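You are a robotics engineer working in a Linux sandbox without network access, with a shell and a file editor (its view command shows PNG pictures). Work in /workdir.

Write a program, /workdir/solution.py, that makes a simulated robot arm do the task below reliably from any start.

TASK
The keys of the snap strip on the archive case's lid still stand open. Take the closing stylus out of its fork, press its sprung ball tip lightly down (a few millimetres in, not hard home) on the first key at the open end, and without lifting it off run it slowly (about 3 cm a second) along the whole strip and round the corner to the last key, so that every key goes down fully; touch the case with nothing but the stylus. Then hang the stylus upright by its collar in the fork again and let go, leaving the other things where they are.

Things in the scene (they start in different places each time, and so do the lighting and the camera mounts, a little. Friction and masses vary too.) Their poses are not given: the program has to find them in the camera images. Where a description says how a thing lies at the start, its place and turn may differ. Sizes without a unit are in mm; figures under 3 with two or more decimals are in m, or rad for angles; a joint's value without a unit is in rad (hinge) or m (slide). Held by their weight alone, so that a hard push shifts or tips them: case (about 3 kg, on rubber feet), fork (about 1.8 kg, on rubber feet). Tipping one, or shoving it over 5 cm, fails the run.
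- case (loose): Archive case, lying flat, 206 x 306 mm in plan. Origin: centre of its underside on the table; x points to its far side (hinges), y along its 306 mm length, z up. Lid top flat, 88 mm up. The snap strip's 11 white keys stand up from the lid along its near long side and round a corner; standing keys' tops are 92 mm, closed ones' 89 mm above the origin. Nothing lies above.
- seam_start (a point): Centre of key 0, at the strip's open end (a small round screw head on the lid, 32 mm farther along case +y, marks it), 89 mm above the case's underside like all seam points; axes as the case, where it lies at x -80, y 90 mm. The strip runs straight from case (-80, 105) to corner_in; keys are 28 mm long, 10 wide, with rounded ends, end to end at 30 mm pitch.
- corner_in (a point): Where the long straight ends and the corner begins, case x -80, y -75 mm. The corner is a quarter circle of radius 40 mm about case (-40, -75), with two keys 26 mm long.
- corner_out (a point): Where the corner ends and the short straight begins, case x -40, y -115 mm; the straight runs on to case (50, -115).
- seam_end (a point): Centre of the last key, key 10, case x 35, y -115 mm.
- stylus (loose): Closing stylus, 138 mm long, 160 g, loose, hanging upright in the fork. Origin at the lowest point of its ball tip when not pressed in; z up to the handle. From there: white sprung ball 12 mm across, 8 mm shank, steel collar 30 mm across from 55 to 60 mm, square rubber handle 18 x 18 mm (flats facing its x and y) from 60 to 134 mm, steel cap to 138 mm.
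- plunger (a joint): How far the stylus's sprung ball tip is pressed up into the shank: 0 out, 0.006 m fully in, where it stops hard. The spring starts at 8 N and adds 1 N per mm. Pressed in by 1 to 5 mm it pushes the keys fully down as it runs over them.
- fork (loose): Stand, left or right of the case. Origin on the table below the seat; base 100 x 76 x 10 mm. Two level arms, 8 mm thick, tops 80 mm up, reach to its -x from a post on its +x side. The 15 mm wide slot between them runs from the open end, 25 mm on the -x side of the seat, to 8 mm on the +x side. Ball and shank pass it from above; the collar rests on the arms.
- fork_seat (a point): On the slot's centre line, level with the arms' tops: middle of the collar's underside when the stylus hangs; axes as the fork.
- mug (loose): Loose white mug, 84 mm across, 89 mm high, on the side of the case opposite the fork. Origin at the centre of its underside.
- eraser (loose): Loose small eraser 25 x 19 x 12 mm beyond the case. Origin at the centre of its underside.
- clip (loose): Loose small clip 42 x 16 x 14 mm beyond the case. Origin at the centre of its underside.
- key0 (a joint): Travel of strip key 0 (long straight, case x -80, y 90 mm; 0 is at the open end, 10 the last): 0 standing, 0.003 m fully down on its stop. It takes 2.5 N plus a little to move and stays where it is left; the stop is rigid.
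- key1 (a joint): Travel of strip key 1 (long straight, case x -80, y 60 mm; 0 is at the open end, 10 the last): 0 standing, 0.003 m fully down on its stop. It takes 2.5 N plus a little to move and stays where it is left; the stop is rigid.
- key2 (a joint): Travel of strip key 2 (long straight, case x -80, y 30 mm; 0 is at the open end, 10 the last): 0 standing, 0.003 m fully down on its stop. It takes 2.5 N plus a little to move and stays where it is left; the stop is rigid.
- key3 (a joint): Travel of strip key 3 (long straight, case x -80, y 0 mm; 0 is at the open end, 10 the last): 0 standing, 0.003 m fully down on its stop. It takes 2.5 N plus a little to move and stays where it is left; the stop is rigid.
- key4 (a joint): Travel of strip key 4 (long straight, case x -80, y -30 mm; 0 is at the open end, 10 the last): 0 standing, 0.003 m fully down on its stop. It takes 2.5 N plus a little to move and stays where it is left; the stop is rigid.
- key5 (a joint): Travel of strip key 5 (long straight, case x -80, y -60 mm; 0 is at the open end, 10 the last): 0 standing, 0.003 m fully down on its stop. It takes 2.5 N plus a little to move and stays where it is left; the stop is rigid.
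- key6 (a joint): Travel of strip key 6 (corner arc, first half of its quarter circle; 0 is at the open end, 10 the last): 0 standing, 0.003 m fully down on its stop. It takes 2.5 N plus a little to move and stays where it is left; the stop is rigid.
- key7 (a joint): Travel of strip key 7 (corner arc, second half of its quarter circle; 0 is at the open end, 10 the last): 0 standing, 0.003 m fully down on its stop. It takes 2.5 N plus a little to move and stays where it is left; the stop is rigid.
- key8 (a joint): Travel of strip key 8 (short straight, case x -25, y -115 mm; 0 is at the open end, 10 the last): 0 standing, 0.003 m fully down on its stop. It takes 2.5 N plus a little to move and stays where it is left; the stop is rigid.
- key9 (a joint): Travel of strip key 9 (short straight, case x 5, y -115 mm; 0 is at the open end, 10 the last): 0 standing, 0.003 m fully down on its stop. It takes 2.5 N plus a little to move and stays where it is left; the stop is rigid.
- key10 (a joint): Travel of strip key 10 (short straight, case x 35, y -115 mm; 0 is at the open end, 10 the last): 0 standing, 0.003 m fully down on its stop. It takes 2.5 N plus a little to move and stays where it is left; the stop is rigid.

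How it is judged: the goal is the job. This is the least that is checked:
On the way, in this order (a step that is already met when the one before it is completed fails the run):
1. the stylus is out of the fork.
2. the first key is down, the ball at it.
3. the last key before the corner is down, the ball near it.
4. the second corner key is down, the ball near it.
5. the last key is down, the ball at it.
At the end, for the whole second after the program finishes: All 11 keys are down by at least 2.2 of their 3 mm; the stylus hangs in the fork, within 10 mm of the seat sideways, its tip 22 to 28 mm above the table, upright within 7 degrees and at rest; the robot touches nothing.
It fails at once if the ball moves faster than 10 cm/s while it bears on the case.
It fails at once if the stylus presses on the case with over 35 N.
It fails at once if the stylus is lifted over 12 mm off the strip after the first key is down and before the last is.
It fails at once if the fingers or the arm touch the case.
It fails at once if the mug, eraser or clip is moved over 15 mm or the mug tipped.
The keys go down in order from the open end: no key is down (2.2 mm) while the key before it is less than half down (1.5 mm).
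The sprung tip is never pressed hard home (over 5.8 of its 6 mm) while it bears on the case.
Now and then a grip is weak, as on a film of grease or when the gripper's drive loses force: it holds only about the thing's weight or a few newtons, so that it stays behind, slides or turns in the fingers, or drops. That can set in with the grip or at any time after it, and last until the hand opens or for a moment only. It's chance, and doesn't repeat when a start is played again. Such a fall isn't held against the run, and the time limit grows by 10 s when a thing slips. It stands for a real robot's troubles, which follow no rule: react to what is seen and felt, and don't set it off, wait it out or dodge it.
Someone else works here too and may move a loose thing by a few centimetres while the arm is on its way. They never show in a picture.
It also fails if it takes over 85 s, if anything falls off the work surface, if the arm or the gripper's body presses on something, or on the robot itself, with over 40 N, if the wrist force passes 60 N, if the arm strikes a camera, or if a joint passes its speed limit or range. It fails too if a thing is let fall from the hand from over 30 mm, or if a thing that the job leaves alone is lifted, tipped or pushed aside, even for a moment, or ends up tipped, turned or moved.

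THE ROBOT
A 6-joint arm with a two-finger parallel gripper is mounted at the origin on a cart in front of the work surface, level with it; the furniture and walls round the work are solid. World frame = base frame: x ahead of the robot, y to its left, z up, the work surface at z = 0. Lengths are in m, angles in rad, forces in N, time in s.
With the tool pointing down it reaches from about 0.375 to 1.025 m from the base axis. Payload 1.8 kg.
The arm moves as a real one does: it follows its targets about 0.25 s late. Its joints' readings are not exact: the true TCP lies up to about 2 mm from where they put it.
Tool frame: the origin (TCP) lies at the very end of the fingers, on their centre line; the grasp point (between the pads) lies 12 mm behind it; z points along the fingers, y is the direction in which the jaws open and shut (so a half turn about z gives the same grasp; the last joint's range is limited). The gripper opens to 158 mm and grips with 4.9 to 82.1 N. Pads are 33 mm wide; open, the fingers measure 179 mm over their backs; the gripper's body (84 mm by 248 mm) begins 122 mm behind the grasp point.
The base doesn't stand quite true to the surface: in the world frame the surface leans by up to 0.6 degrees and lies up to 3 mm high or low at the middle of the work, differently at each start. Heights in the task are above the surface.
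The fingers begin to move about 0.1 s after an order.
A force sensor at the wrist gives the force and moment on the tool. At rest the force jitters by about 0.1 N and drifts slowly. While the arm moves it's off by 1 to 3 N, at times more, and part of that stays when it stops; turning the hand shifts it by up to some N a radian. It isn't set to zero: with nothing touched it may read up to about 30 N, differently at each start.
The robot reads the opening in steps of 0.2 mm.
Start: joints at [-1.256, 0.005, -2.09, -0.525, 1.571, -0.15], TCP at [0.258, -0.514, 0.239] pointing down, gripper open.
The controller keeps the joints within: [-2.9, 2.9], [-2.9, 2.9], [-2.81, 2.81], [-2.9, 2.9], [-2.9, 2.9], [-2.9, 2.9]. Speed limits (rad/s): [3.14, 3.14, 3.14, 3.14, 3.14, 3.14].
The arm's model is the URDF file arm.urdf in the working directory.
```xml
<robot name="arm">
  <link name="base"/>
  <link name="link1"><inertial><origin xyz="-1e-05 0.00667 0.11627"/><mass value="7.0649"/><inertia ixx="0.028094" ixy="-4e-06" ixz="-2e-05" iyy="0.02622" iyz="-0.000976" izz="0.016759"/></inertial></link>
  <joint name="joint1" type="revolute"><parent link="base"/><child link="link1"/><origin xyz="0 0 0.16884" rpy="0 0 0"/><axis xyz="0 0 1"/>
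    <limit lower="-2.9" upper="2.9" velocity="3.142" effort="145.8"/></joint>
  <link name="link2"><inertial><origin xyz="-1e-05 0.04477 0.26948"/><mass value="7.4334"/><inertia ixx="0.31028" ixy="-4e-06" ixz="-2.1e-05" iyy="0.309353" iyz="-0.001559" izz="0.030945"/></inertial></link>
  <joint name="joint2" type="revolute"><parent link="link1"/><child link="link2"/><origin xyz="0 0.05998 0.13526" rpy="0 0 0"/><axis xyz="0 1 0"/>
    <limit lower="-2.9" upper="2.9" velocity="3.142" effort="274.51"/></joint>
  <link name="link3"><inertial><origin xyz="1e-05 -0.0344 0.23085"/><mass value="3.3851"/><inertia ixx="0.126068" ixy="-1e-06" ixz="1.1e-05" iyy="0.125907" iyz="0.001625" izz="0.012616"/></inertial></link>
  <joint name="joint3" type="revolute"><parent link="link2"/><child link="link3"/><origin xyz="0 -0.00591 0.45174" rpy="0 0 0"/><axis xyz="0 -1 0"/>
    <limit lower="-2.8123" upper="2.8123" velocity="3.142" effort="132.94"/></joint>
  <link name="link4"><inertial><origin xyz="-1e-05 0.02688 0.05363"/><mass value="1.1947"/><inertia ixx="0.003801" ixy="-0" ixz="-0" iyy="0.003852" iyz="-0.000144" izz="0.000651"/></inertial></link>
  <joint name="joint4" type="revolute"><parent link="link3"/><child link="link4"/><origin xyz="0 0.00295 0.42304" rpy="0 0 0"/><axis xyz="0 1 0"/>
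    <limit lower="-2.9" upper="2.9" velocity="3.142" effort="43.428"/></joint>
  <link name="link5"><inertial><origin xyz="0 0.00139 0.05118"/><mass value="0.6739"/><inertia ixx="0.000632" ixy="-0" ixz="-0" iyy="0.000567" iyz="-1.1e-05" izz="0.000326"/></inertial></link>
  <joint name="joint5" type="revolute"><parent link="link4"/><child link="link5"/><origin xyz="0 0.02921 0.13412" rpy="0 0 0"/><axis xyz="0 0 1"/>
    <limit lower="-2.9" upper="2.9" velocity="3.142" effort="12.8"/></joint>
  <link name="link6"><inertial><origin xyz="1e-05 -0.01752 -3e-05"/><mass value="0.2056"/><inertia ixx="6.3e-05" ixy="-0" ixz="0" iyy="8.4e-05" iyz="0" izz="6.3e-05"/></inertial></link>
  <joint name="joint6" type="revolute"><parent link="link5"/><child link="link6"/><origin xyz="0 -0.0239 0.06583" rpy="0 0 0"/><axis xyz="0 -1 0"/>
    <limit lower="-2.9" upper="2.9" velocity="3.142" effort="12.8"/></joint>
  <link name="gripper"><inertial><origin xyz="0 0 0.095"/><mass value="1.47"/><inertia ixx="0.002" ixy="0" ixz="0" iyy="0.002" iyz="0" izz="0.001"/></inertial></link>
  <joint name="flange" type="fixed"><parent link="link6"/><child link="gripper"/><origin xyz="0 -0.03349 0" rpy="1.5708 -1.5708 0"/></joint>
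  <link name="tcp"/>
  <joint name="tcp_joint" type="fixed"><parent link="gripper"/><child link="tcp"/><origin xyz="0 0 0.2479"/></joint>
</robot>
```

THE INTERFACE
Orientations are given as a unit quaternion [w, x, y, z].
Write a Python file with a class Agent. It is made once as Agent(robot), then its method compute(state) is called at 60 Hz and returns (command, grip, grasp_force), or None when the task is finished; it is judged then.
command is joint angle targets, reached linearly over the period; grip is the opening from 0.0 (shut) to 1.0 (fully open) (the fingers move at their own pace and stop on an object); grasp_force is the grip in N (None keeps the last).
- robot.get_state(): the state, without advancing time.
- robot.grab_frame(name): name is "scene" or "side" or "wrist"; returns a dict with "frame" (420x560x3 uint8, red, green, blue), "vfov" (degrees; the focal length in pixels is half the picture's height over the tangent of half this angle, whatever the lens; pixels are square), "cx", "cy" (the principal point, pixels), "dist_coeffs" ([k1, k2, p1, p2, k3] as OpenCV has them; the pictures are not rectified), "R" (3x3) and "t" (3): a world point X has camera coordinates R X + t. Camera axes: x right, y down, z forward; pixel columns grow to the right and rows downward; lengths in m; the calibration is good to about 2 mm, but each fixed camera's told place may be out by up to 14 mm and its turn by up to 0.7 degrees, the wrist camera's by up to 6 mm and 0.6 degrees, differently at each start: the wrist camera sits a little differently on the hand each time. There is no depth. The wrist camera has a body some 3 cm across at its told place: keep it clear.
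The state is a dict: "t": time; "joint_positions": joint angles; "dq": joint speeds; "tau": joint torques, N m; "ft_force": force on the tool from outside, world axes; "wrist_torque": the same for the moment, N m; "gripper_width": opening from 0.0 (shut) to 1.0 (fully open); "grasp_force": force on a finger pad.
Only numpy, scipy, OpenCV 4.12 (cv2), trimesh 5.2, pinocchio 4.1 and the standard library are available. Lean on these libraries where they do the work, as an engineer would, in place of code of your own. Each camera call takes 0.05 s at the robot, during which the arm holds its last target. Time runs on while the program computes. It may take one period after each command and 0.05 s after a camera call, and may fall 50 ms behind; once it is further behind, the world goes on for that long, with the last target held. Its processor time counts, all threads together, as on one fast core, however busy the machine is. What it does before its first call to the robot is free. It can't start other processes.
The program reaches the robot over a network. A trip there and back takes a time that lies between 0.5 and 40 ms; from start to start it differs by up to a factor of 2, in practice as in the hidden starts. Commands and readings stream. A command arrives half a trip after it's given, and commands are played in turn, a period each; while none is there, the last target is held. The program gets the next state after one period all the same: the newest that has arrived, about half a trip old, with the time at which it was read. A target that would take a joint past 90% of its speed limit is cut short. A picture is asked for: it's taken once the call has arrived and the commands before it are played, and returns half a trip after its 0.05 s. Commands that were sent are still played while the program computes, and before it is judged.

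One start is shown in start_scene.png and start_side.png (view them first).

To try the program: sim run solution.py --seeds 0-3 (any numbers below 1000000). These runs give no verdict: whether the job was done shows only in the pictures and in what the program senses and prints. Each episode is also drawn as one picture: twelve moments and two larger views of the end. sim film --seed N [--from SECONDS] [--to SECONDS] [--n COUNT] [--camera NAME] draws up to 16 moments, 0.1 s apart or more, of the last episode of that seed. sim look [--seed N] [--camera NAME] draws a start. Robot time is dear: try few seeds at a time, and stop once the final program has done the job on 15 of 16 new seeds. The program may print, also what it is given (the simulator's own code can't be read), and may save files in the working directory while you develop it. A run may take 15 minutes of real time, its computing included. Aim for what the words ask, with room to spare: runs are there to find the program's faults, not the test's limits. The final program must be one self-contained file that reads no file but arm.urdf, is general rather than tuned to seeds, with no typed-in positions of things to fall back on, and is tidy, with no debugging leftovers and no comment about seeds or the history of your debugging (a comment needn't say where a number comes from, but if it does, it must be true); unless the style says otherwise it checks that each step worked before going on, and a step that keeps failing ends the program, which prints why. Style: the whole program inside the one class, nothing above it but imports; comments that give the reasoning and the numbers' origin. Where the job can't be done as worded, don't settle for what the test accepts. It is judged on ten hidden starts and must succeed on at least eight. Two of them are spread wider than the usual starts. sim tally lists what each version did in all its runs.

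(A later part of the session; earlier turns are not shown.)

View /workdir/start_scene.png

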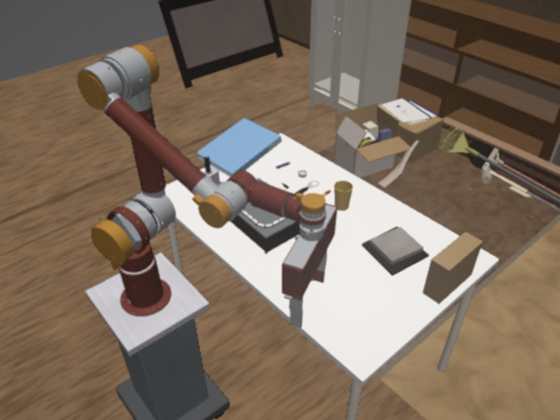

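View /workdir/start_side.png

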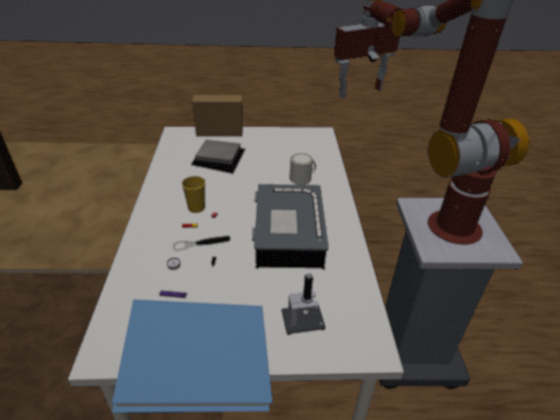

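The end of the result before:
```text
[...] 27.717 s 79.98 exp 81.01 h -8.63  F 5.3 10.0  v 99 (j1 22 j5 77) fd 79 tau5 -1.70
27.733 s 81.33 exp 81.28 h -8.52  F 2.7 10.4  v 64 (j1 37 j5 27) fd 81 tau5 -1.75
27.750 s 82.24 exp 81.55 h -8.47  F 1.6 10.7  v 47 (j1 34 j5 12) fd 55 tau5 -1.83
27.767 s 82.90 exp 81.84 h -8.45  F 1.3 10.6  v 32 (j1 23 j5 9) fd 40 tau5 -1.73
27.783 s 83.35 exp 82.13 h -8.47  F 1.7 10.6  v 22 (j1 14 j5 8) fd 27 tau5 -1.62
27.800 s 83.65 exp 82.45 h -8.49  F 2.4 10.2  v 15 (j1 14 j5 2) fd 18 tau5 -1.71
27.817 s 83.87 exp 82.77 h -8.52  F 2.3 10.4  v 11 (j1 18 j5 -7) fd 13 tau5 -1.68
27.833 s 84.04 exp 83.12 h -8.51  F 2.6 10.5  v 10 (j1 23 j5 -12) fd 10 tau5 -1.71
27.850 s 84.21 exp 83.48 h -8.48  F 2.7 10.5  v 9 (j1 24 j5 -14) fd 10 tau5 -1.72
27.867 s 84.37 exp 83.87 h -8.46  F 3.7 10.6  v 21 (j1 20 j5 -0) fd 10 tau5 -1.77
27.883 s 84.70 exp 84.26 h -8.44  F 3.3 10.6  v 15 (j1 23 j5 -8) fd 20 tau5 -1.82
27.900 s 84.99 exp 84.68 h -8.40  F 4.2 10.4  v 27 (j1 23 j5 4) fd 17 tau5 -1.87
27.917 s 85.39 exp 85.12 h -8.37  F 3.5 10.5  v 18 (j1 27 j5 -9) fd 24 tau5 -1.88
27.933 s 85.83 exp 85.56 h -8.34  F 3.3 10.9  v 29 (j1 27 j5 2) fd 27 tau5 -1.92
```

```bash
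cd /workdir; cat > toy.py <<'E'
import numpy as np
def run(amp,w,c0,vslow,N=10.2,mu=.36,v0=32.,ky=2.5,sw=4.):
    dt=2e-4;x=-14.;y=-amp;vx=v0;vy=0;s=x+mu*N+v0*.135;rx=x+mu*N;ry=y;peak=0;T=0;fx=fy=0
    while x<14:
        v=v0-(v0-vslow)*np.exp(-((s-mu*N-c0)/sw)**2);s+=v*dt;T+=dt
        yy=amp*np.sin(np.pi/2*np.clip((s-mu*N-c0)/(w/2),-1,1))
        rvx=(s-rx)/.135;rvy=(yy-ry)/.135;rx+=rvx*dt;ry+=rvy*dt
        sl=.29*max(0,1-abs(x)/2.6)*np.tanh(x/.05)*(1 if x>0 else .5)
        sp=np.hypot(vx,vy)+.7;ux,uy=vx/sp,vy/sp;n=N/(1-mu*ux*sl)
        ax=(1.0*(rx-x)+.014*(rvx-vx)-n*(sl+mu*ux))/.0006;ay=(ky*(ry-y)+.05*(rvy-vy)-n*mu*uy)/.002
        vx+=ax*dt;vy+=ay*dt;x+=vx*dt;y+=vy*dt
        if x>0:peak=max(peak,np.hypot(vx,vy))
    return round(peak),round(28/T)
print('const',run(0,6,3,30,v0=30),'slow',run(0,6,3,12),'N9.4',run(0,6,3,12,N=9.4))
for amp in (1.5,2,2.5):
  for w in (5,8,12):
    print(amp,w,[[run(amp,w,c,vs) for c in (0,2,4)] for vs in (30,14)])
E
python3 toy.py
```

```text
const (105, 30) slow (78, 25) N9.4 (72, 25)
1.5 5 [[(95, 32), (88, 32), (91, 32)], [(75, 26), (61, 26), (71, 26)]]
1.5 8 [[(95, 32), (90, 32), (94, 32)], [(77, 26), (67, 26), (71, 26)]]
1.5 12 [[(96, 32), (94, 32), (97, 32)], [(82, 26), (73, 26), (72, 26)]]
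2 5 [[(88, 32), (80, 32), (86, 32)], [(65, 26), (53, 26), (69, 26)]]
2 8 [[(88, 32), (83, 32), (89, 32)], [(68, 26), (60, 26), (67, 26)]]
2 12 [[(90, 32), (88, 32), (92, 32)], [(74, 26), (67, 26), (68, 26)]]
2.5 5 [[(82, 32), (74, 32), (84, 32)], [(59, 26), (49, 26), (68, 26)]]
2.5 8 [[(82, 32), (78, 32), (87, 32)], [(60, 26), (55, 26), (65, 26)]]
2.5 12 [[(84, 32), (83, 32), (89, 32)], [(67, 26), (61, 26), (64, 26)]]
```

```bash
cd /workdir; cat > pl4.py <<'E'
from lib import *
import sys,pinocchio as pin
n,t0,t1=int(sys.argv[1]),float(sys.argv[2]),float(sys.argv[3])
D=load(n);L=[l for l in D['log'] if t0<l['t']<t1];t=np.array([l['t'] for l in L]);g=lambda k:np.array([l[k] for l in L]);a=solution.Agent(Rb())
q=g('joint_positions');G=np.array([pin.computeGeneralizedGravity(a.model,a.data,x).copy() for x in q]);e=(q-g('expected'))*1e3;tr=(g('sent')-g('want'))*1e3;v=np.gradient(g('want'),axis=0)*60
plot(t,[('j%d err(r) trim(g) tau-G(b) vdes*300'%(i+1),np.c_[e[:,i],tr[:,i],(g('tau')-G)[:,i],(v[:,i]*300).clip(-12,12)]) for i in range(5)],H=280)
E
python3 pl4.py 5 28 44
```

View /workdir/p.png

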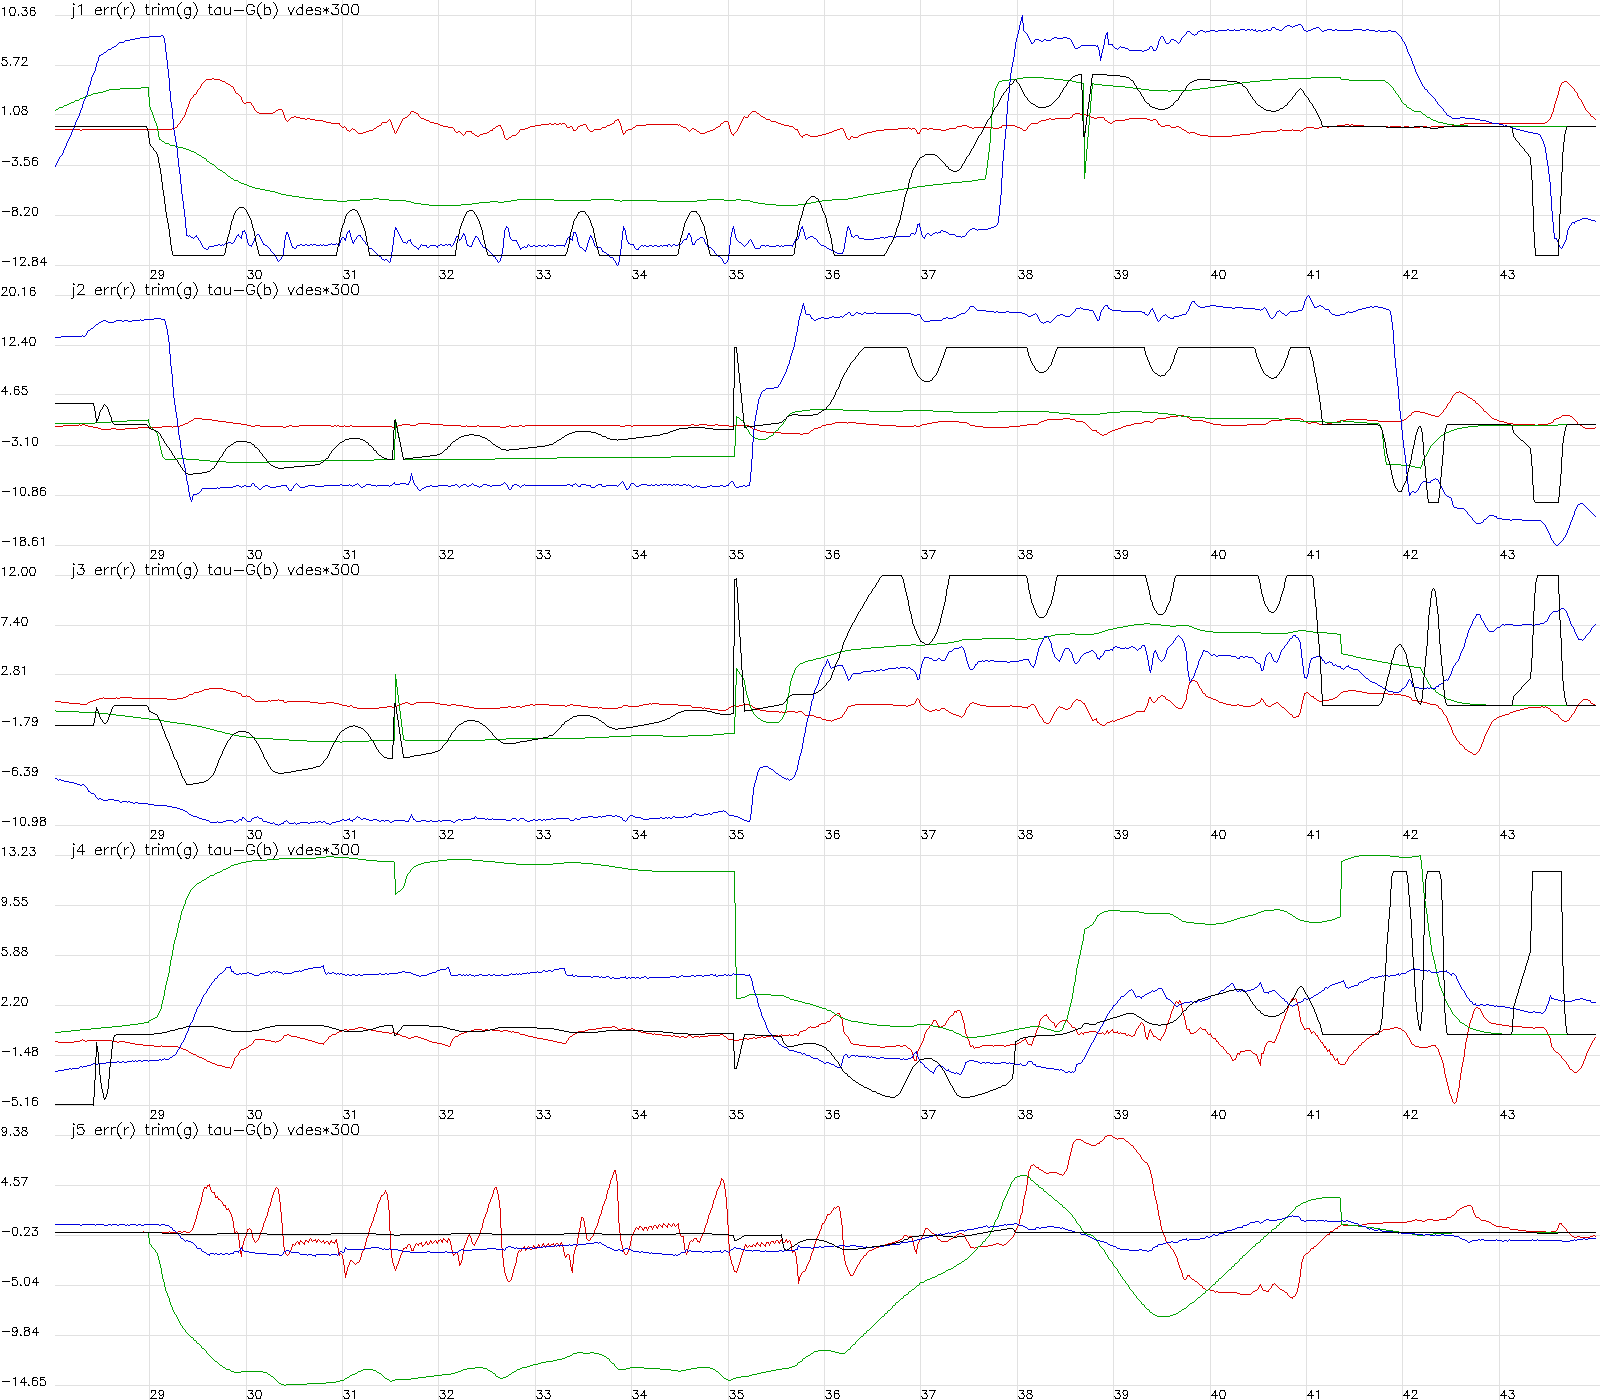

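```bash
cd /workdir; python3 - <<'E'
s=open('solution.py').read()
def rep(a,b,new):
    global s
    i=s.index(a);j=s.index(b,i) if b else len(s);s=s[:i]+new+s[j:]
def sub(a,b):
    global s
    assert s.count(a)==1,a
    s=s.replace(a,b)
sub("390.0, 140.0, 300.0])","390.0, 120.0, 300.0])\n    CATCH_UP = np.array([1.5, 1.5, 1.5, 1.2, 0.2, 1.5])")
sub("self.integral + 1.5 * self.DT","self.integral + self.CATCH_UP * self.DT")
sub("DEPTH = 0.0023\n    PRESS = 10.3","DEPTH = 0.0022\n    PRESS = 10.2")
sub("COLLAR_GAP = 0.003","COLLAR_GAP = 0.0025")
rep("        places, best = np.array","    def key_errors",'''        places, best = np.array(places), (0, None, None, False)
        known = None if self.case is None else self.apply(self.case, self.keys)[:, :2]
        for place, axis in zip(places, axes):
            for ux, uy in (axis, -axis):
                R = np.array([[uy, ux], [-ux, uy]])
                if known is not None and R[:, 0] @ self.case[:2, 0] < 0:
                    continue
                for key in self.keys[:6, :2]:
                    guess = (self.keys[:, :2] - key) @ R.T + place
                    apart = np.linalg.norm(guess[:, None] - places, axis=2)
                    unmoved = known is not None and np.abs(guess - known).max() < 0.008
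                    score = np.maximum(0, 1 - (apart.min(axis=1) / 0.010) ** 2).sum() + 0.5 * unmoved
                    if score > best[0]:
                        best = score, apart, self.pose(*(place - R @ key), rz=np.arctan2(-ux, uy)), unmoved
        _, apart, case, unmoved = best
        if apart is None:
            return None
        index = np.flatnonzero(apart.min(axis=1) < 0.010)
        if len(index) < 4 or not (unmoved or (len(index) >= 6 and (index.max() > 5 or known is not None))):
            return None
        return SimpleNamespace(view=view, index=index, case=case, pixels=np.array(pixels)[apart.argmin(axis=1)[index]])

''')
rep("    def key_length","    # ------------------------------------------------------ the fork",'''    def key_span(self, view, key, direction):
        steps = np.arange(-160, 161) * 0.0001
        along, beside = np.array(direction), np.array([direction[1], direction[0], 0])
        lines = np.array([steps[:, None] * along + k * beside for k in np.linspace(-0.003, 0.003, 5)]) - (0, 0, 0.003)
        pixels = self.project(view, self.apply(self.case @ self.strip(self.KEY_AT[key]), lines.reshape(-1, 3)))
        profile = cv2.remap(view.gray, pixels.astype(np.float32).reshape(5, -1, 2), None, cv2.INTER_LINEAR).mean(axis=0)
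        dark = np.r_[True, profile < 0.55 * profile[160], True]
        return 0.0001 * (dark[161:].argmax() + dark[161::-1].argmax() - 1)

    def check_keys(self, view):
        seen = self.update_case(view)
        out = {}
        for key in seen.index if seen else []:
            excess = self.key_span(view, key, (0, 1, 0)) - self.key_span(view, key, (1, 0, 0))
            sunk = (0.016 if key in (6, 7) else 0.018) - excess
            out[int(key)] = float(round(sunk * 1e3, 1))
            self.closed[key] = sunk > 0.0013
        print('sunk', out)

''')
sub("""        parts = [(cap, 1, [], []), (handle, -1, [cap], fingers)]
""","""        foot, rest = handle[handle[:, 2] < 0.1], np.maximum(handle, (-1, -1, 0.075))
        parts = [(cap, 1, [], []), (handle, -1, [cap], fingers), (foot, -1, [rest], fingers)]
""")
sub("if support[0] < 0.75 or support[1] < 0.7:","if np.any(support < (0.7, 0.7, 0.5)):")
sub("for extra in (0, -0.1, 0.1, -0.25, 0.25)]","for extra in np.arange(-0.32, 0.33, 0.08)]")
rep("    def locate_fork","    def grasp_pose",'''    def locate_fork(self):
        for _ in range(3):
            view = self.look()
            fork = self.find_fork(view)
            if fork is not None:
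                self.fork = fork
                return view
            yield from self.move(self.pose(z=0.06) @ self.target, settle=False)
            yield from self.move(self.pose(*(-0.02 * self.fork[:3, 0])) @ self.target)
        raise self.Stop("the fork is no longer in sight")

''')
sub("self.COLLAR_TOP + self.COLLAR_GAP]))","self.COLLAR_TOP]))")
rep("    def reach_stylus","            self.held = self.DOWN",'''    def reach_stylus(self):
        grasp = self.grasp_pose(self.fork @ self.pose(z=self.HANG))
        heights, level = (0.10, 0.028, 0.005), 0 if self.target[2, 3] > grasp[2, 3] + 0.05 else 1
        for _ in range(9):
            self.opening = 0.12 if level < 2 else 0.06
            free = yield from self.move(self.pose(z=heights[level]) @ grasp, speed=(0.3, 0.1, 0.05)[level], guard=8 if level else None)
            if not free:
                yield from self.move(self.pose(z=0.1) @ self.target, speed=0.1)
                level = 0
                continue
            view = self.look() if level == 2 else (yield from self.locate_fork())
            stylus = self.fit_hanging(view)
            if stylus is None:
                level = max(level - 1, 0)
                continue
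            before, grasp = grasp, self.grasp_pose(stylus)
            off = np.linalg.norm((grasp - before)[:2, 3])
            if off < (0.01, 0.005, 0.002)[level]:
                if level == 2:
                    return
                level += 1
            elif level == 2:
                level = 1
        raise self.Stop("could not get the fingers round the stylus")

    def feel_down(self, travel):
        zero, floor = self.force(8)[2], self.target[2, 3] - travel
        while self.force()[2] - zero < 2.5:
            if self.target[2, 3] < floor:
                return False
            self.command(self.pose(z=-0.005 * self.DT) @ self.target)
            yield
        self.command(self.pose(z=self.hand()[2, 3] - self.target[2, 3]) @ self.target)
        return True

    def take(self):
        for _ in range(4):
            yield from self.reach_stylus()
            self.opening = 0.024
            yield from self.wait(0.2)
            print('collar', (yield from self.feel_down(0.013)), self.target[2, 3] - self.fork[2, 3] - 0.085)
            yield from self.move(self.pose(z=self.COLLAR_GAP) @ self.target)
            yield from self.jaws(0.0)
''')
sub("            yield from self.jaws(0.0)\n            self.held = self.DOWN","            yield from self.jaws(0.0)\n            self.held = self.DOWN")
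sub("""            yield from self.carry(self.over(s, 0.014))
""","""            yield from self.carry(self.over(s, 0.014) @ self.pose(x=-0.012))
""")
sub("self.pose(-0.10, -0.02, self.KEY_UP + 0.03)","self.pose(-0.11, 0.0, self.KEY_UP + 0.04)")
rep("    def speed_at","    def lift_off",'''    def pace(self, s):
        joints = (self.KEY_AT[1:] + self.KEY_AT[:-1]) / 2 + 0.0045
        speed = 0.036 - 0.022 * np.exp(-(np.abs(s - joints).min() / 0.004) ** 2)
        marks = np.r_[0, (joints[:5, None] + (-0.0035, 0.0035)).ravel(), joints[5]]
        return speed, np.interp(s, marks, [0] + [-0.002, 0.002] * 5 + [0])

    def stroke(self, s, end):
        speed, drag, case = 0.0, 3.5, self.case
        start, level, aside = s, self.level, 0.0
        looks = [at for at in self.KEY_AT[[2, 5, 8]] if at > s]
        while s < end:
            limit, weave = self.pace(s)
            speed = min(speed + 0.15 * self.DT, limit, np.sqrt(0.2 * (end - s)) + 0.002)
            s += speed * self.DT
            case = case @ pin.exp6(pin.log6(np.linalg.inv(case) @ self.case) * (self.DT / 0.5)).homogeneous
            stylus = case @ self.strip(s) @ self.pose(x=weave * min((s - start) / 0.005, 1), z=self.level)
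            ahead = -stylus[:3, 1]
            self.load += (-drag * ahead - self.load) * self.DT / 0.15
            drag += (np.clip(-(self.force() - self.zero) @ ahead, 1, 7) - drag) * self.DT / 2.0
            excess = self.force(20)[2] - self.zero[2] - self.PRESS
            self.level += 0.6 * self.DT * (0.001 * excess - 0.3 * (self.level - level))
            self.command(stylus @ np.linalg.inv(self.held))
            yield
            trouble = self.force(6)[2] - self.zero[2] < 6.0 or not self.gripping()
            if looks and s > looks[0]:
                looks.pop(0)
                view = self.look()
                self.check_keys(view)
                trouble |= self.slipped(view)
            if trouble:
                self.weak = True
                break
        yield from self.wait(0.2)
        self.load = np.zeros(3)
        yield from self.wait(0.4)
        print('level change', self.level - level)
        return s

''')
rep("    def seat(","    def hang(",'''    def seat(self):
        drop = self.fork[2, 3] + self.HANG + 0.004 - (self.target @ self.held)[2, 3]
        yield from self.move(self.pose(z=min(drop, 0)) @ self.target, speed=0.03)
        felt = yield from self.feel_down(0.011)
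        print('seat', felt, (self.hand() @ self.held)[2, 3] - self.fork[2, 3])
        yield from self.wait(0.25)

''')
open('solution.py','w').write(s)
E
cat > t6.py <<'E'
from lib import *
import sys,io,contextlib
for n in map(int,sys.argv[1:]):
  print('run',n)
  for v in load(n)['views']:
    a,w=at(v)
    if a.held is not None:
        a.state['t']=w.t;a.held=a.DOWN@a.pose(z=-.063);a.fit_held(w);a.check_keys(w)
E
python3 t6.py 2 3 4 5 | grep -v -e ^case -e '{}'
```

```text
run 2
held 15.9 [0.88 1.   0.75] [ -0.6  -0.4 -64. ] 0.2
held 16.6 [0.88 1.   0.75] [ -0.6  -0.3 -63.8] 0.2
held 20.0 [0.88 1.   0.75] [ -0.6  -0.3 -63.8] 0.2
sunk {3: 0.7, 4: 0.7, 5: 0.5, 6: 0.6}
held 24.1 [0.88 1.   0.75] [ -1.1  -0.3 -64. ] 0.5
held 26.6 [0.88 1.   0.75] [ -0.6  -0.8 -64.1] 0.2
sunk {0: 2.8, 4: 0.8, 5: 0.6, 6: 0.8, 7: 1.1, 8: 0.9, 9: 1.1, 10: 0.8}
held 30.2 [0.88 1.   0.75] [ -0.7  -0.8 -64. ] 0.3
sunk {0: 2.6, 1: 2.8, 2: 2.7, 3: 2.7, 7: 0.7, 8: 0.8, 9: 0.9, 10: 0.7}
held 33.8 [0.97 1.   0.75] [ -0.6  -0.6 -62.4] 0.5
sunk {3: 2.5, 4: 2.4, 5: 2.4, 6: 2.4}
held 38.3 [0.91 1.   0.75] [ -0.8  -0.2 -62.9] 0.5
sunk {3: 2.8, 4: 2.6, 5: 2.3, 6: 2.4, 7: 2.7, 8: 2.9}
held 39.4 [0.91 1.   0.75] [ -0.8  -0.2 -62.9] 0.5
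sunk {3: 2.9, 4: 2.7, 5: 2.4, 6: 2.4, 7: 2.7, 8: 2.5, 9: 2.7, 10: 2.5}
held 41.5 [1.   1.   0.75] [ -0.6  -0.4 -64.2] 0.1
sunk {4: 2.6, 5: 2.6, 6: 2.5, 7: 2.4, 8: 2.5, 9: 2.7, 10: 2.3}
held 43.0 [0.88 1.   0.75] [ -0.6  -0.3 -64. ] 0.2
held 44.7 [0.88 1.   0.75] [ -0.6  -0.3 -64. ] 0.2
sunk {5: 2.6, 6: 2.4, 7: 2.6, 8: 2.6, 9: 2.4, 10: 2.5}
run 3
held 27.1 [0.89 1.   0.75] [  -0.2   -0.5 -107.8] -0.7
held 27.9 [0.89 1.   0.75] [  -0.2   -0.5 -107.7] -0.7
held 32.0 [0.89 1.   0.75] [  -0.2   -0.5 -108. ] -0.7
sunk {1: 1.3, 2: 1.2, 3: 1.1, 4: 1.0, 5: 1.0, 6: 0.9, 7: 9.8, 8: 9.6, 9: 1.1}
held 36.5 [0.93 1.   0.88] [  -0.7   -0.5 -107.6] -0.4
sunk {2: 1.2, 3: 1.2, 4: 0.9, 5: 0.9, 6: 0.8}
held 39.0 [0.89 1.   1.  ] [  -0.4   -0.9 -107.3] -0.6
sunk {0: 3.2, 4: 1.2, 5: 0.9, 6: 1.0, 7: 1.0, 8: 1.5, 9: 0.9, 10: 0.8}
held 42.5 [0.93 1.   0.88] [  -0.5   -1.3 -107.5] -0.5
sunk {0: 2.8, 1: 3.2, 2: 2.9, 3: 3.2, 7: 1.2, 8: 1.2, 9: 1.3, 10: 1.1}
held 46.2 [0.93 1.   0.88] [   0.    -0.9 -106.1] -0.5
sunk {2: 2.9, 3: 3.0, 4: 3.2, 5: 2.9, 6: 3.0, 10: 0.8}
held 50.9 [0.89 1.   0.75] [  -0.2   -0.5 -107.1] -0.6
sunk {2: 2.9, 3: 2.9, 4: 2.8, 5: 2.5, 6: 2.7, 7: 2.9, 8: 2.9}
held 51.9 [0.93 1.   0.75] [  -0.2   -0.5 -107.4] -0.6
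sunk {3: 3.0, 4: 2.8, 5: 2.7, 6: 2.8, 7: 2.9, 8: 3.0, 9: 3.1, 10: 2.9}
held 54.1 [0.89 1.   0.75] [  -0.2   -0.5 -107.4] -0.7
held 55.5 [0.89 1.   0.75] [  -0.2   -0.3 -108.1] -0.7
held 57.3 [0.89 1.   0.75] [  -0.2   -0.5 -107.8] -0.7
run 4
held 18.3 [0.88 1.   0.75] [ -0.7  -0.3 -64.1] 0.3
held 19.1 [0.88 1.   0.75] [ -0.6  -0.2 -63.8] 0.3
held 22.5 [0.88 1.   0.75] [ -0.6  -0.3 -63.9] 0.3
sunk {3: 0.7, 4: 0.7, 5: 0.7, 6: 0.8}
held 26.9 [0.91 1.   0.75] [ -0.9  -0.3 -64.3] 0.5
held 29.4 [0.88 1.   0.75] [ -0.6  -0.6 -63.7] 0.4
sunk {0: 2.4, 5: 0.7, 6: 0.7, 7: 0.9, 8: 0.7, 9: 9.5, 10: 0.6}
held 33.0 [0.91 1.   0.75] [ -0.6  -0.7 -63.6] 0.4
sunk {0: 2.4, 1: 2.7, 2: 2.6, 3: 2.6, 7: 0.7, 8: 0.6, 9: 0.7, 10: 0.4}
held 36.6 [0.88 1.   0.75] [ -0.6  -0.6 -63.9] 0.3
sunk {3: 2.4, 4: 2.3, 5: 2.2, 6: 2.5}
held 41.0 [0.88 1.   0.75] [ -0.6  -0.2 -63.7] 0.3
sunk {3: 2.6, 4: 2.5, 5: 2.2, 6: 2.3, 7: 2.6, 8: 2.7}
held 42.0 [0.88 1.   0.75] [ -0.6  -0.2 -63.8] 0.3
sunk {3: 2.5, 4: 2.8, 5: 2.3, 6: 2.1, 7: 2.7, 8: 2.5, 9: 2.8, 10: 2.7}
held 43.1 [0.88 1.   0.75] [ -0.6  -0.2 -64. ] 0.3
sunk {3: 2.1, 4: 2.2, 5: 2.5, 6: 2.4, 7: 2.6}
held 47.4 [0.88 1.   0.75] [ -0.6  -0.3 -64.1] 0.2
sunk {3: 2.3, 4: 2.3, 5: 2.3, 6: 2.4, 7: 2.6}
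held 51.2 [0.88 1.   0.75] [ -0.6  -0.2 -64. ] 0.3
sunk {3: 2.7, 4: 2.6, 5: 2.2, 6: 2.4, 7: 2.6, 8: 2.4}
held 52.1 [0.88 1.   0.75] [ -0.6  -0.2 -63.9] 0.3
sunk {3: 2.7, 4: 2.6, 5: 2.2, 6: 2.4, 7: 2.8, 8: 2.6, 9: 2.7, 10: 2.7}
held 55.4 [1.   1.   0.75] [ -0.7  -0.2 -64. ] 0.3
held 56.9 [0.88 1.   0.75] [ -0.6  -0.4 -63.9] 0.3
held 58.6 [0.88 1.   0.75] [ -0.7  -0.2 -63.8] 0.4
run 5
held 17.4 [0.91 1.   0.75] [ -2.2   0.1 -72.6] -0.5
held 18.2 [0.97 1.   0.75] [ -2.1   0.3 -71. ] -0.2
held 22.1 [0.78 1.   0.88] [ -2.1   0.2 -71.5] -0.3
held 23.3 [0.81 1.   0.88] [ -2.1   0.3 -71.2] -0.3
sunk {3: 0.5, 4: 0.5, 5: 0.4, 6: 0.5}
held 24.4 [0.81 1.   0.88] [ -2.1   0.3 -71.2] -0.3
sunk {2: 0.9, 3: 0.9, 4: 0.6, 5: 0.4, 6: 0.6}
held 29.0 [0.78 1.   0.75] [ -2.4   0.2 -72. ] -0.2
held 31.6 [0.81 1.   0.75] [ -2.   -0.3 -71.4] -0.4
sunk {0: 3.0, 4: 0.8, 5: 0.8, 6: 0.8, 7: 2.0, 8: 2.1, 9: 2.3, 10: 2.0}
held 35.1 [0.81 1.   0.75] [ -2.   -0.2 -71.2] -0.3
sunk {0: 3.0, 1: 3.1, 2: 3.0, 3: 3.1, 7: 1.5, 8: 1.4, 9: 1.3, 10: 1.3}
held 38.7 [0.88 1.   0.75] [ -1.7   0.1 -67.2] 0.4
sunk {2: 2.8, 3: 2.7, 4: 2.7, 5: 2.7, 6: 2.6}
held 43.1 [0.91 1.   0.75] [ -2.1   0.5 -67.6] 0.7
sunk {2: 3.0, 3: 2.8, 4: 2.6, 5: 2.5, 6: 2.6, 7: 2.9, 8: 2.9}
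held 44.2 [0.91 1.   0.75] [ -2.1   0.6 -67.5] 0.7
sunk {3: 2.9, 4: 2.7, 5: 2.7, 6: 2.6, 7: 2.9, 8: 2.9, 9: 2.7, 10: 2.9}
held 46.6 [0.97 1.   0.75] [ -2.2   0.  -72.7] -0.5
held 48.1 [0.97 1.   0.75] [ -2.1   0.2 -72.6] -0.5
held 50.0 [0.94 1.   0.75] [ -2.2  -0.  -73. ] -0.6
```

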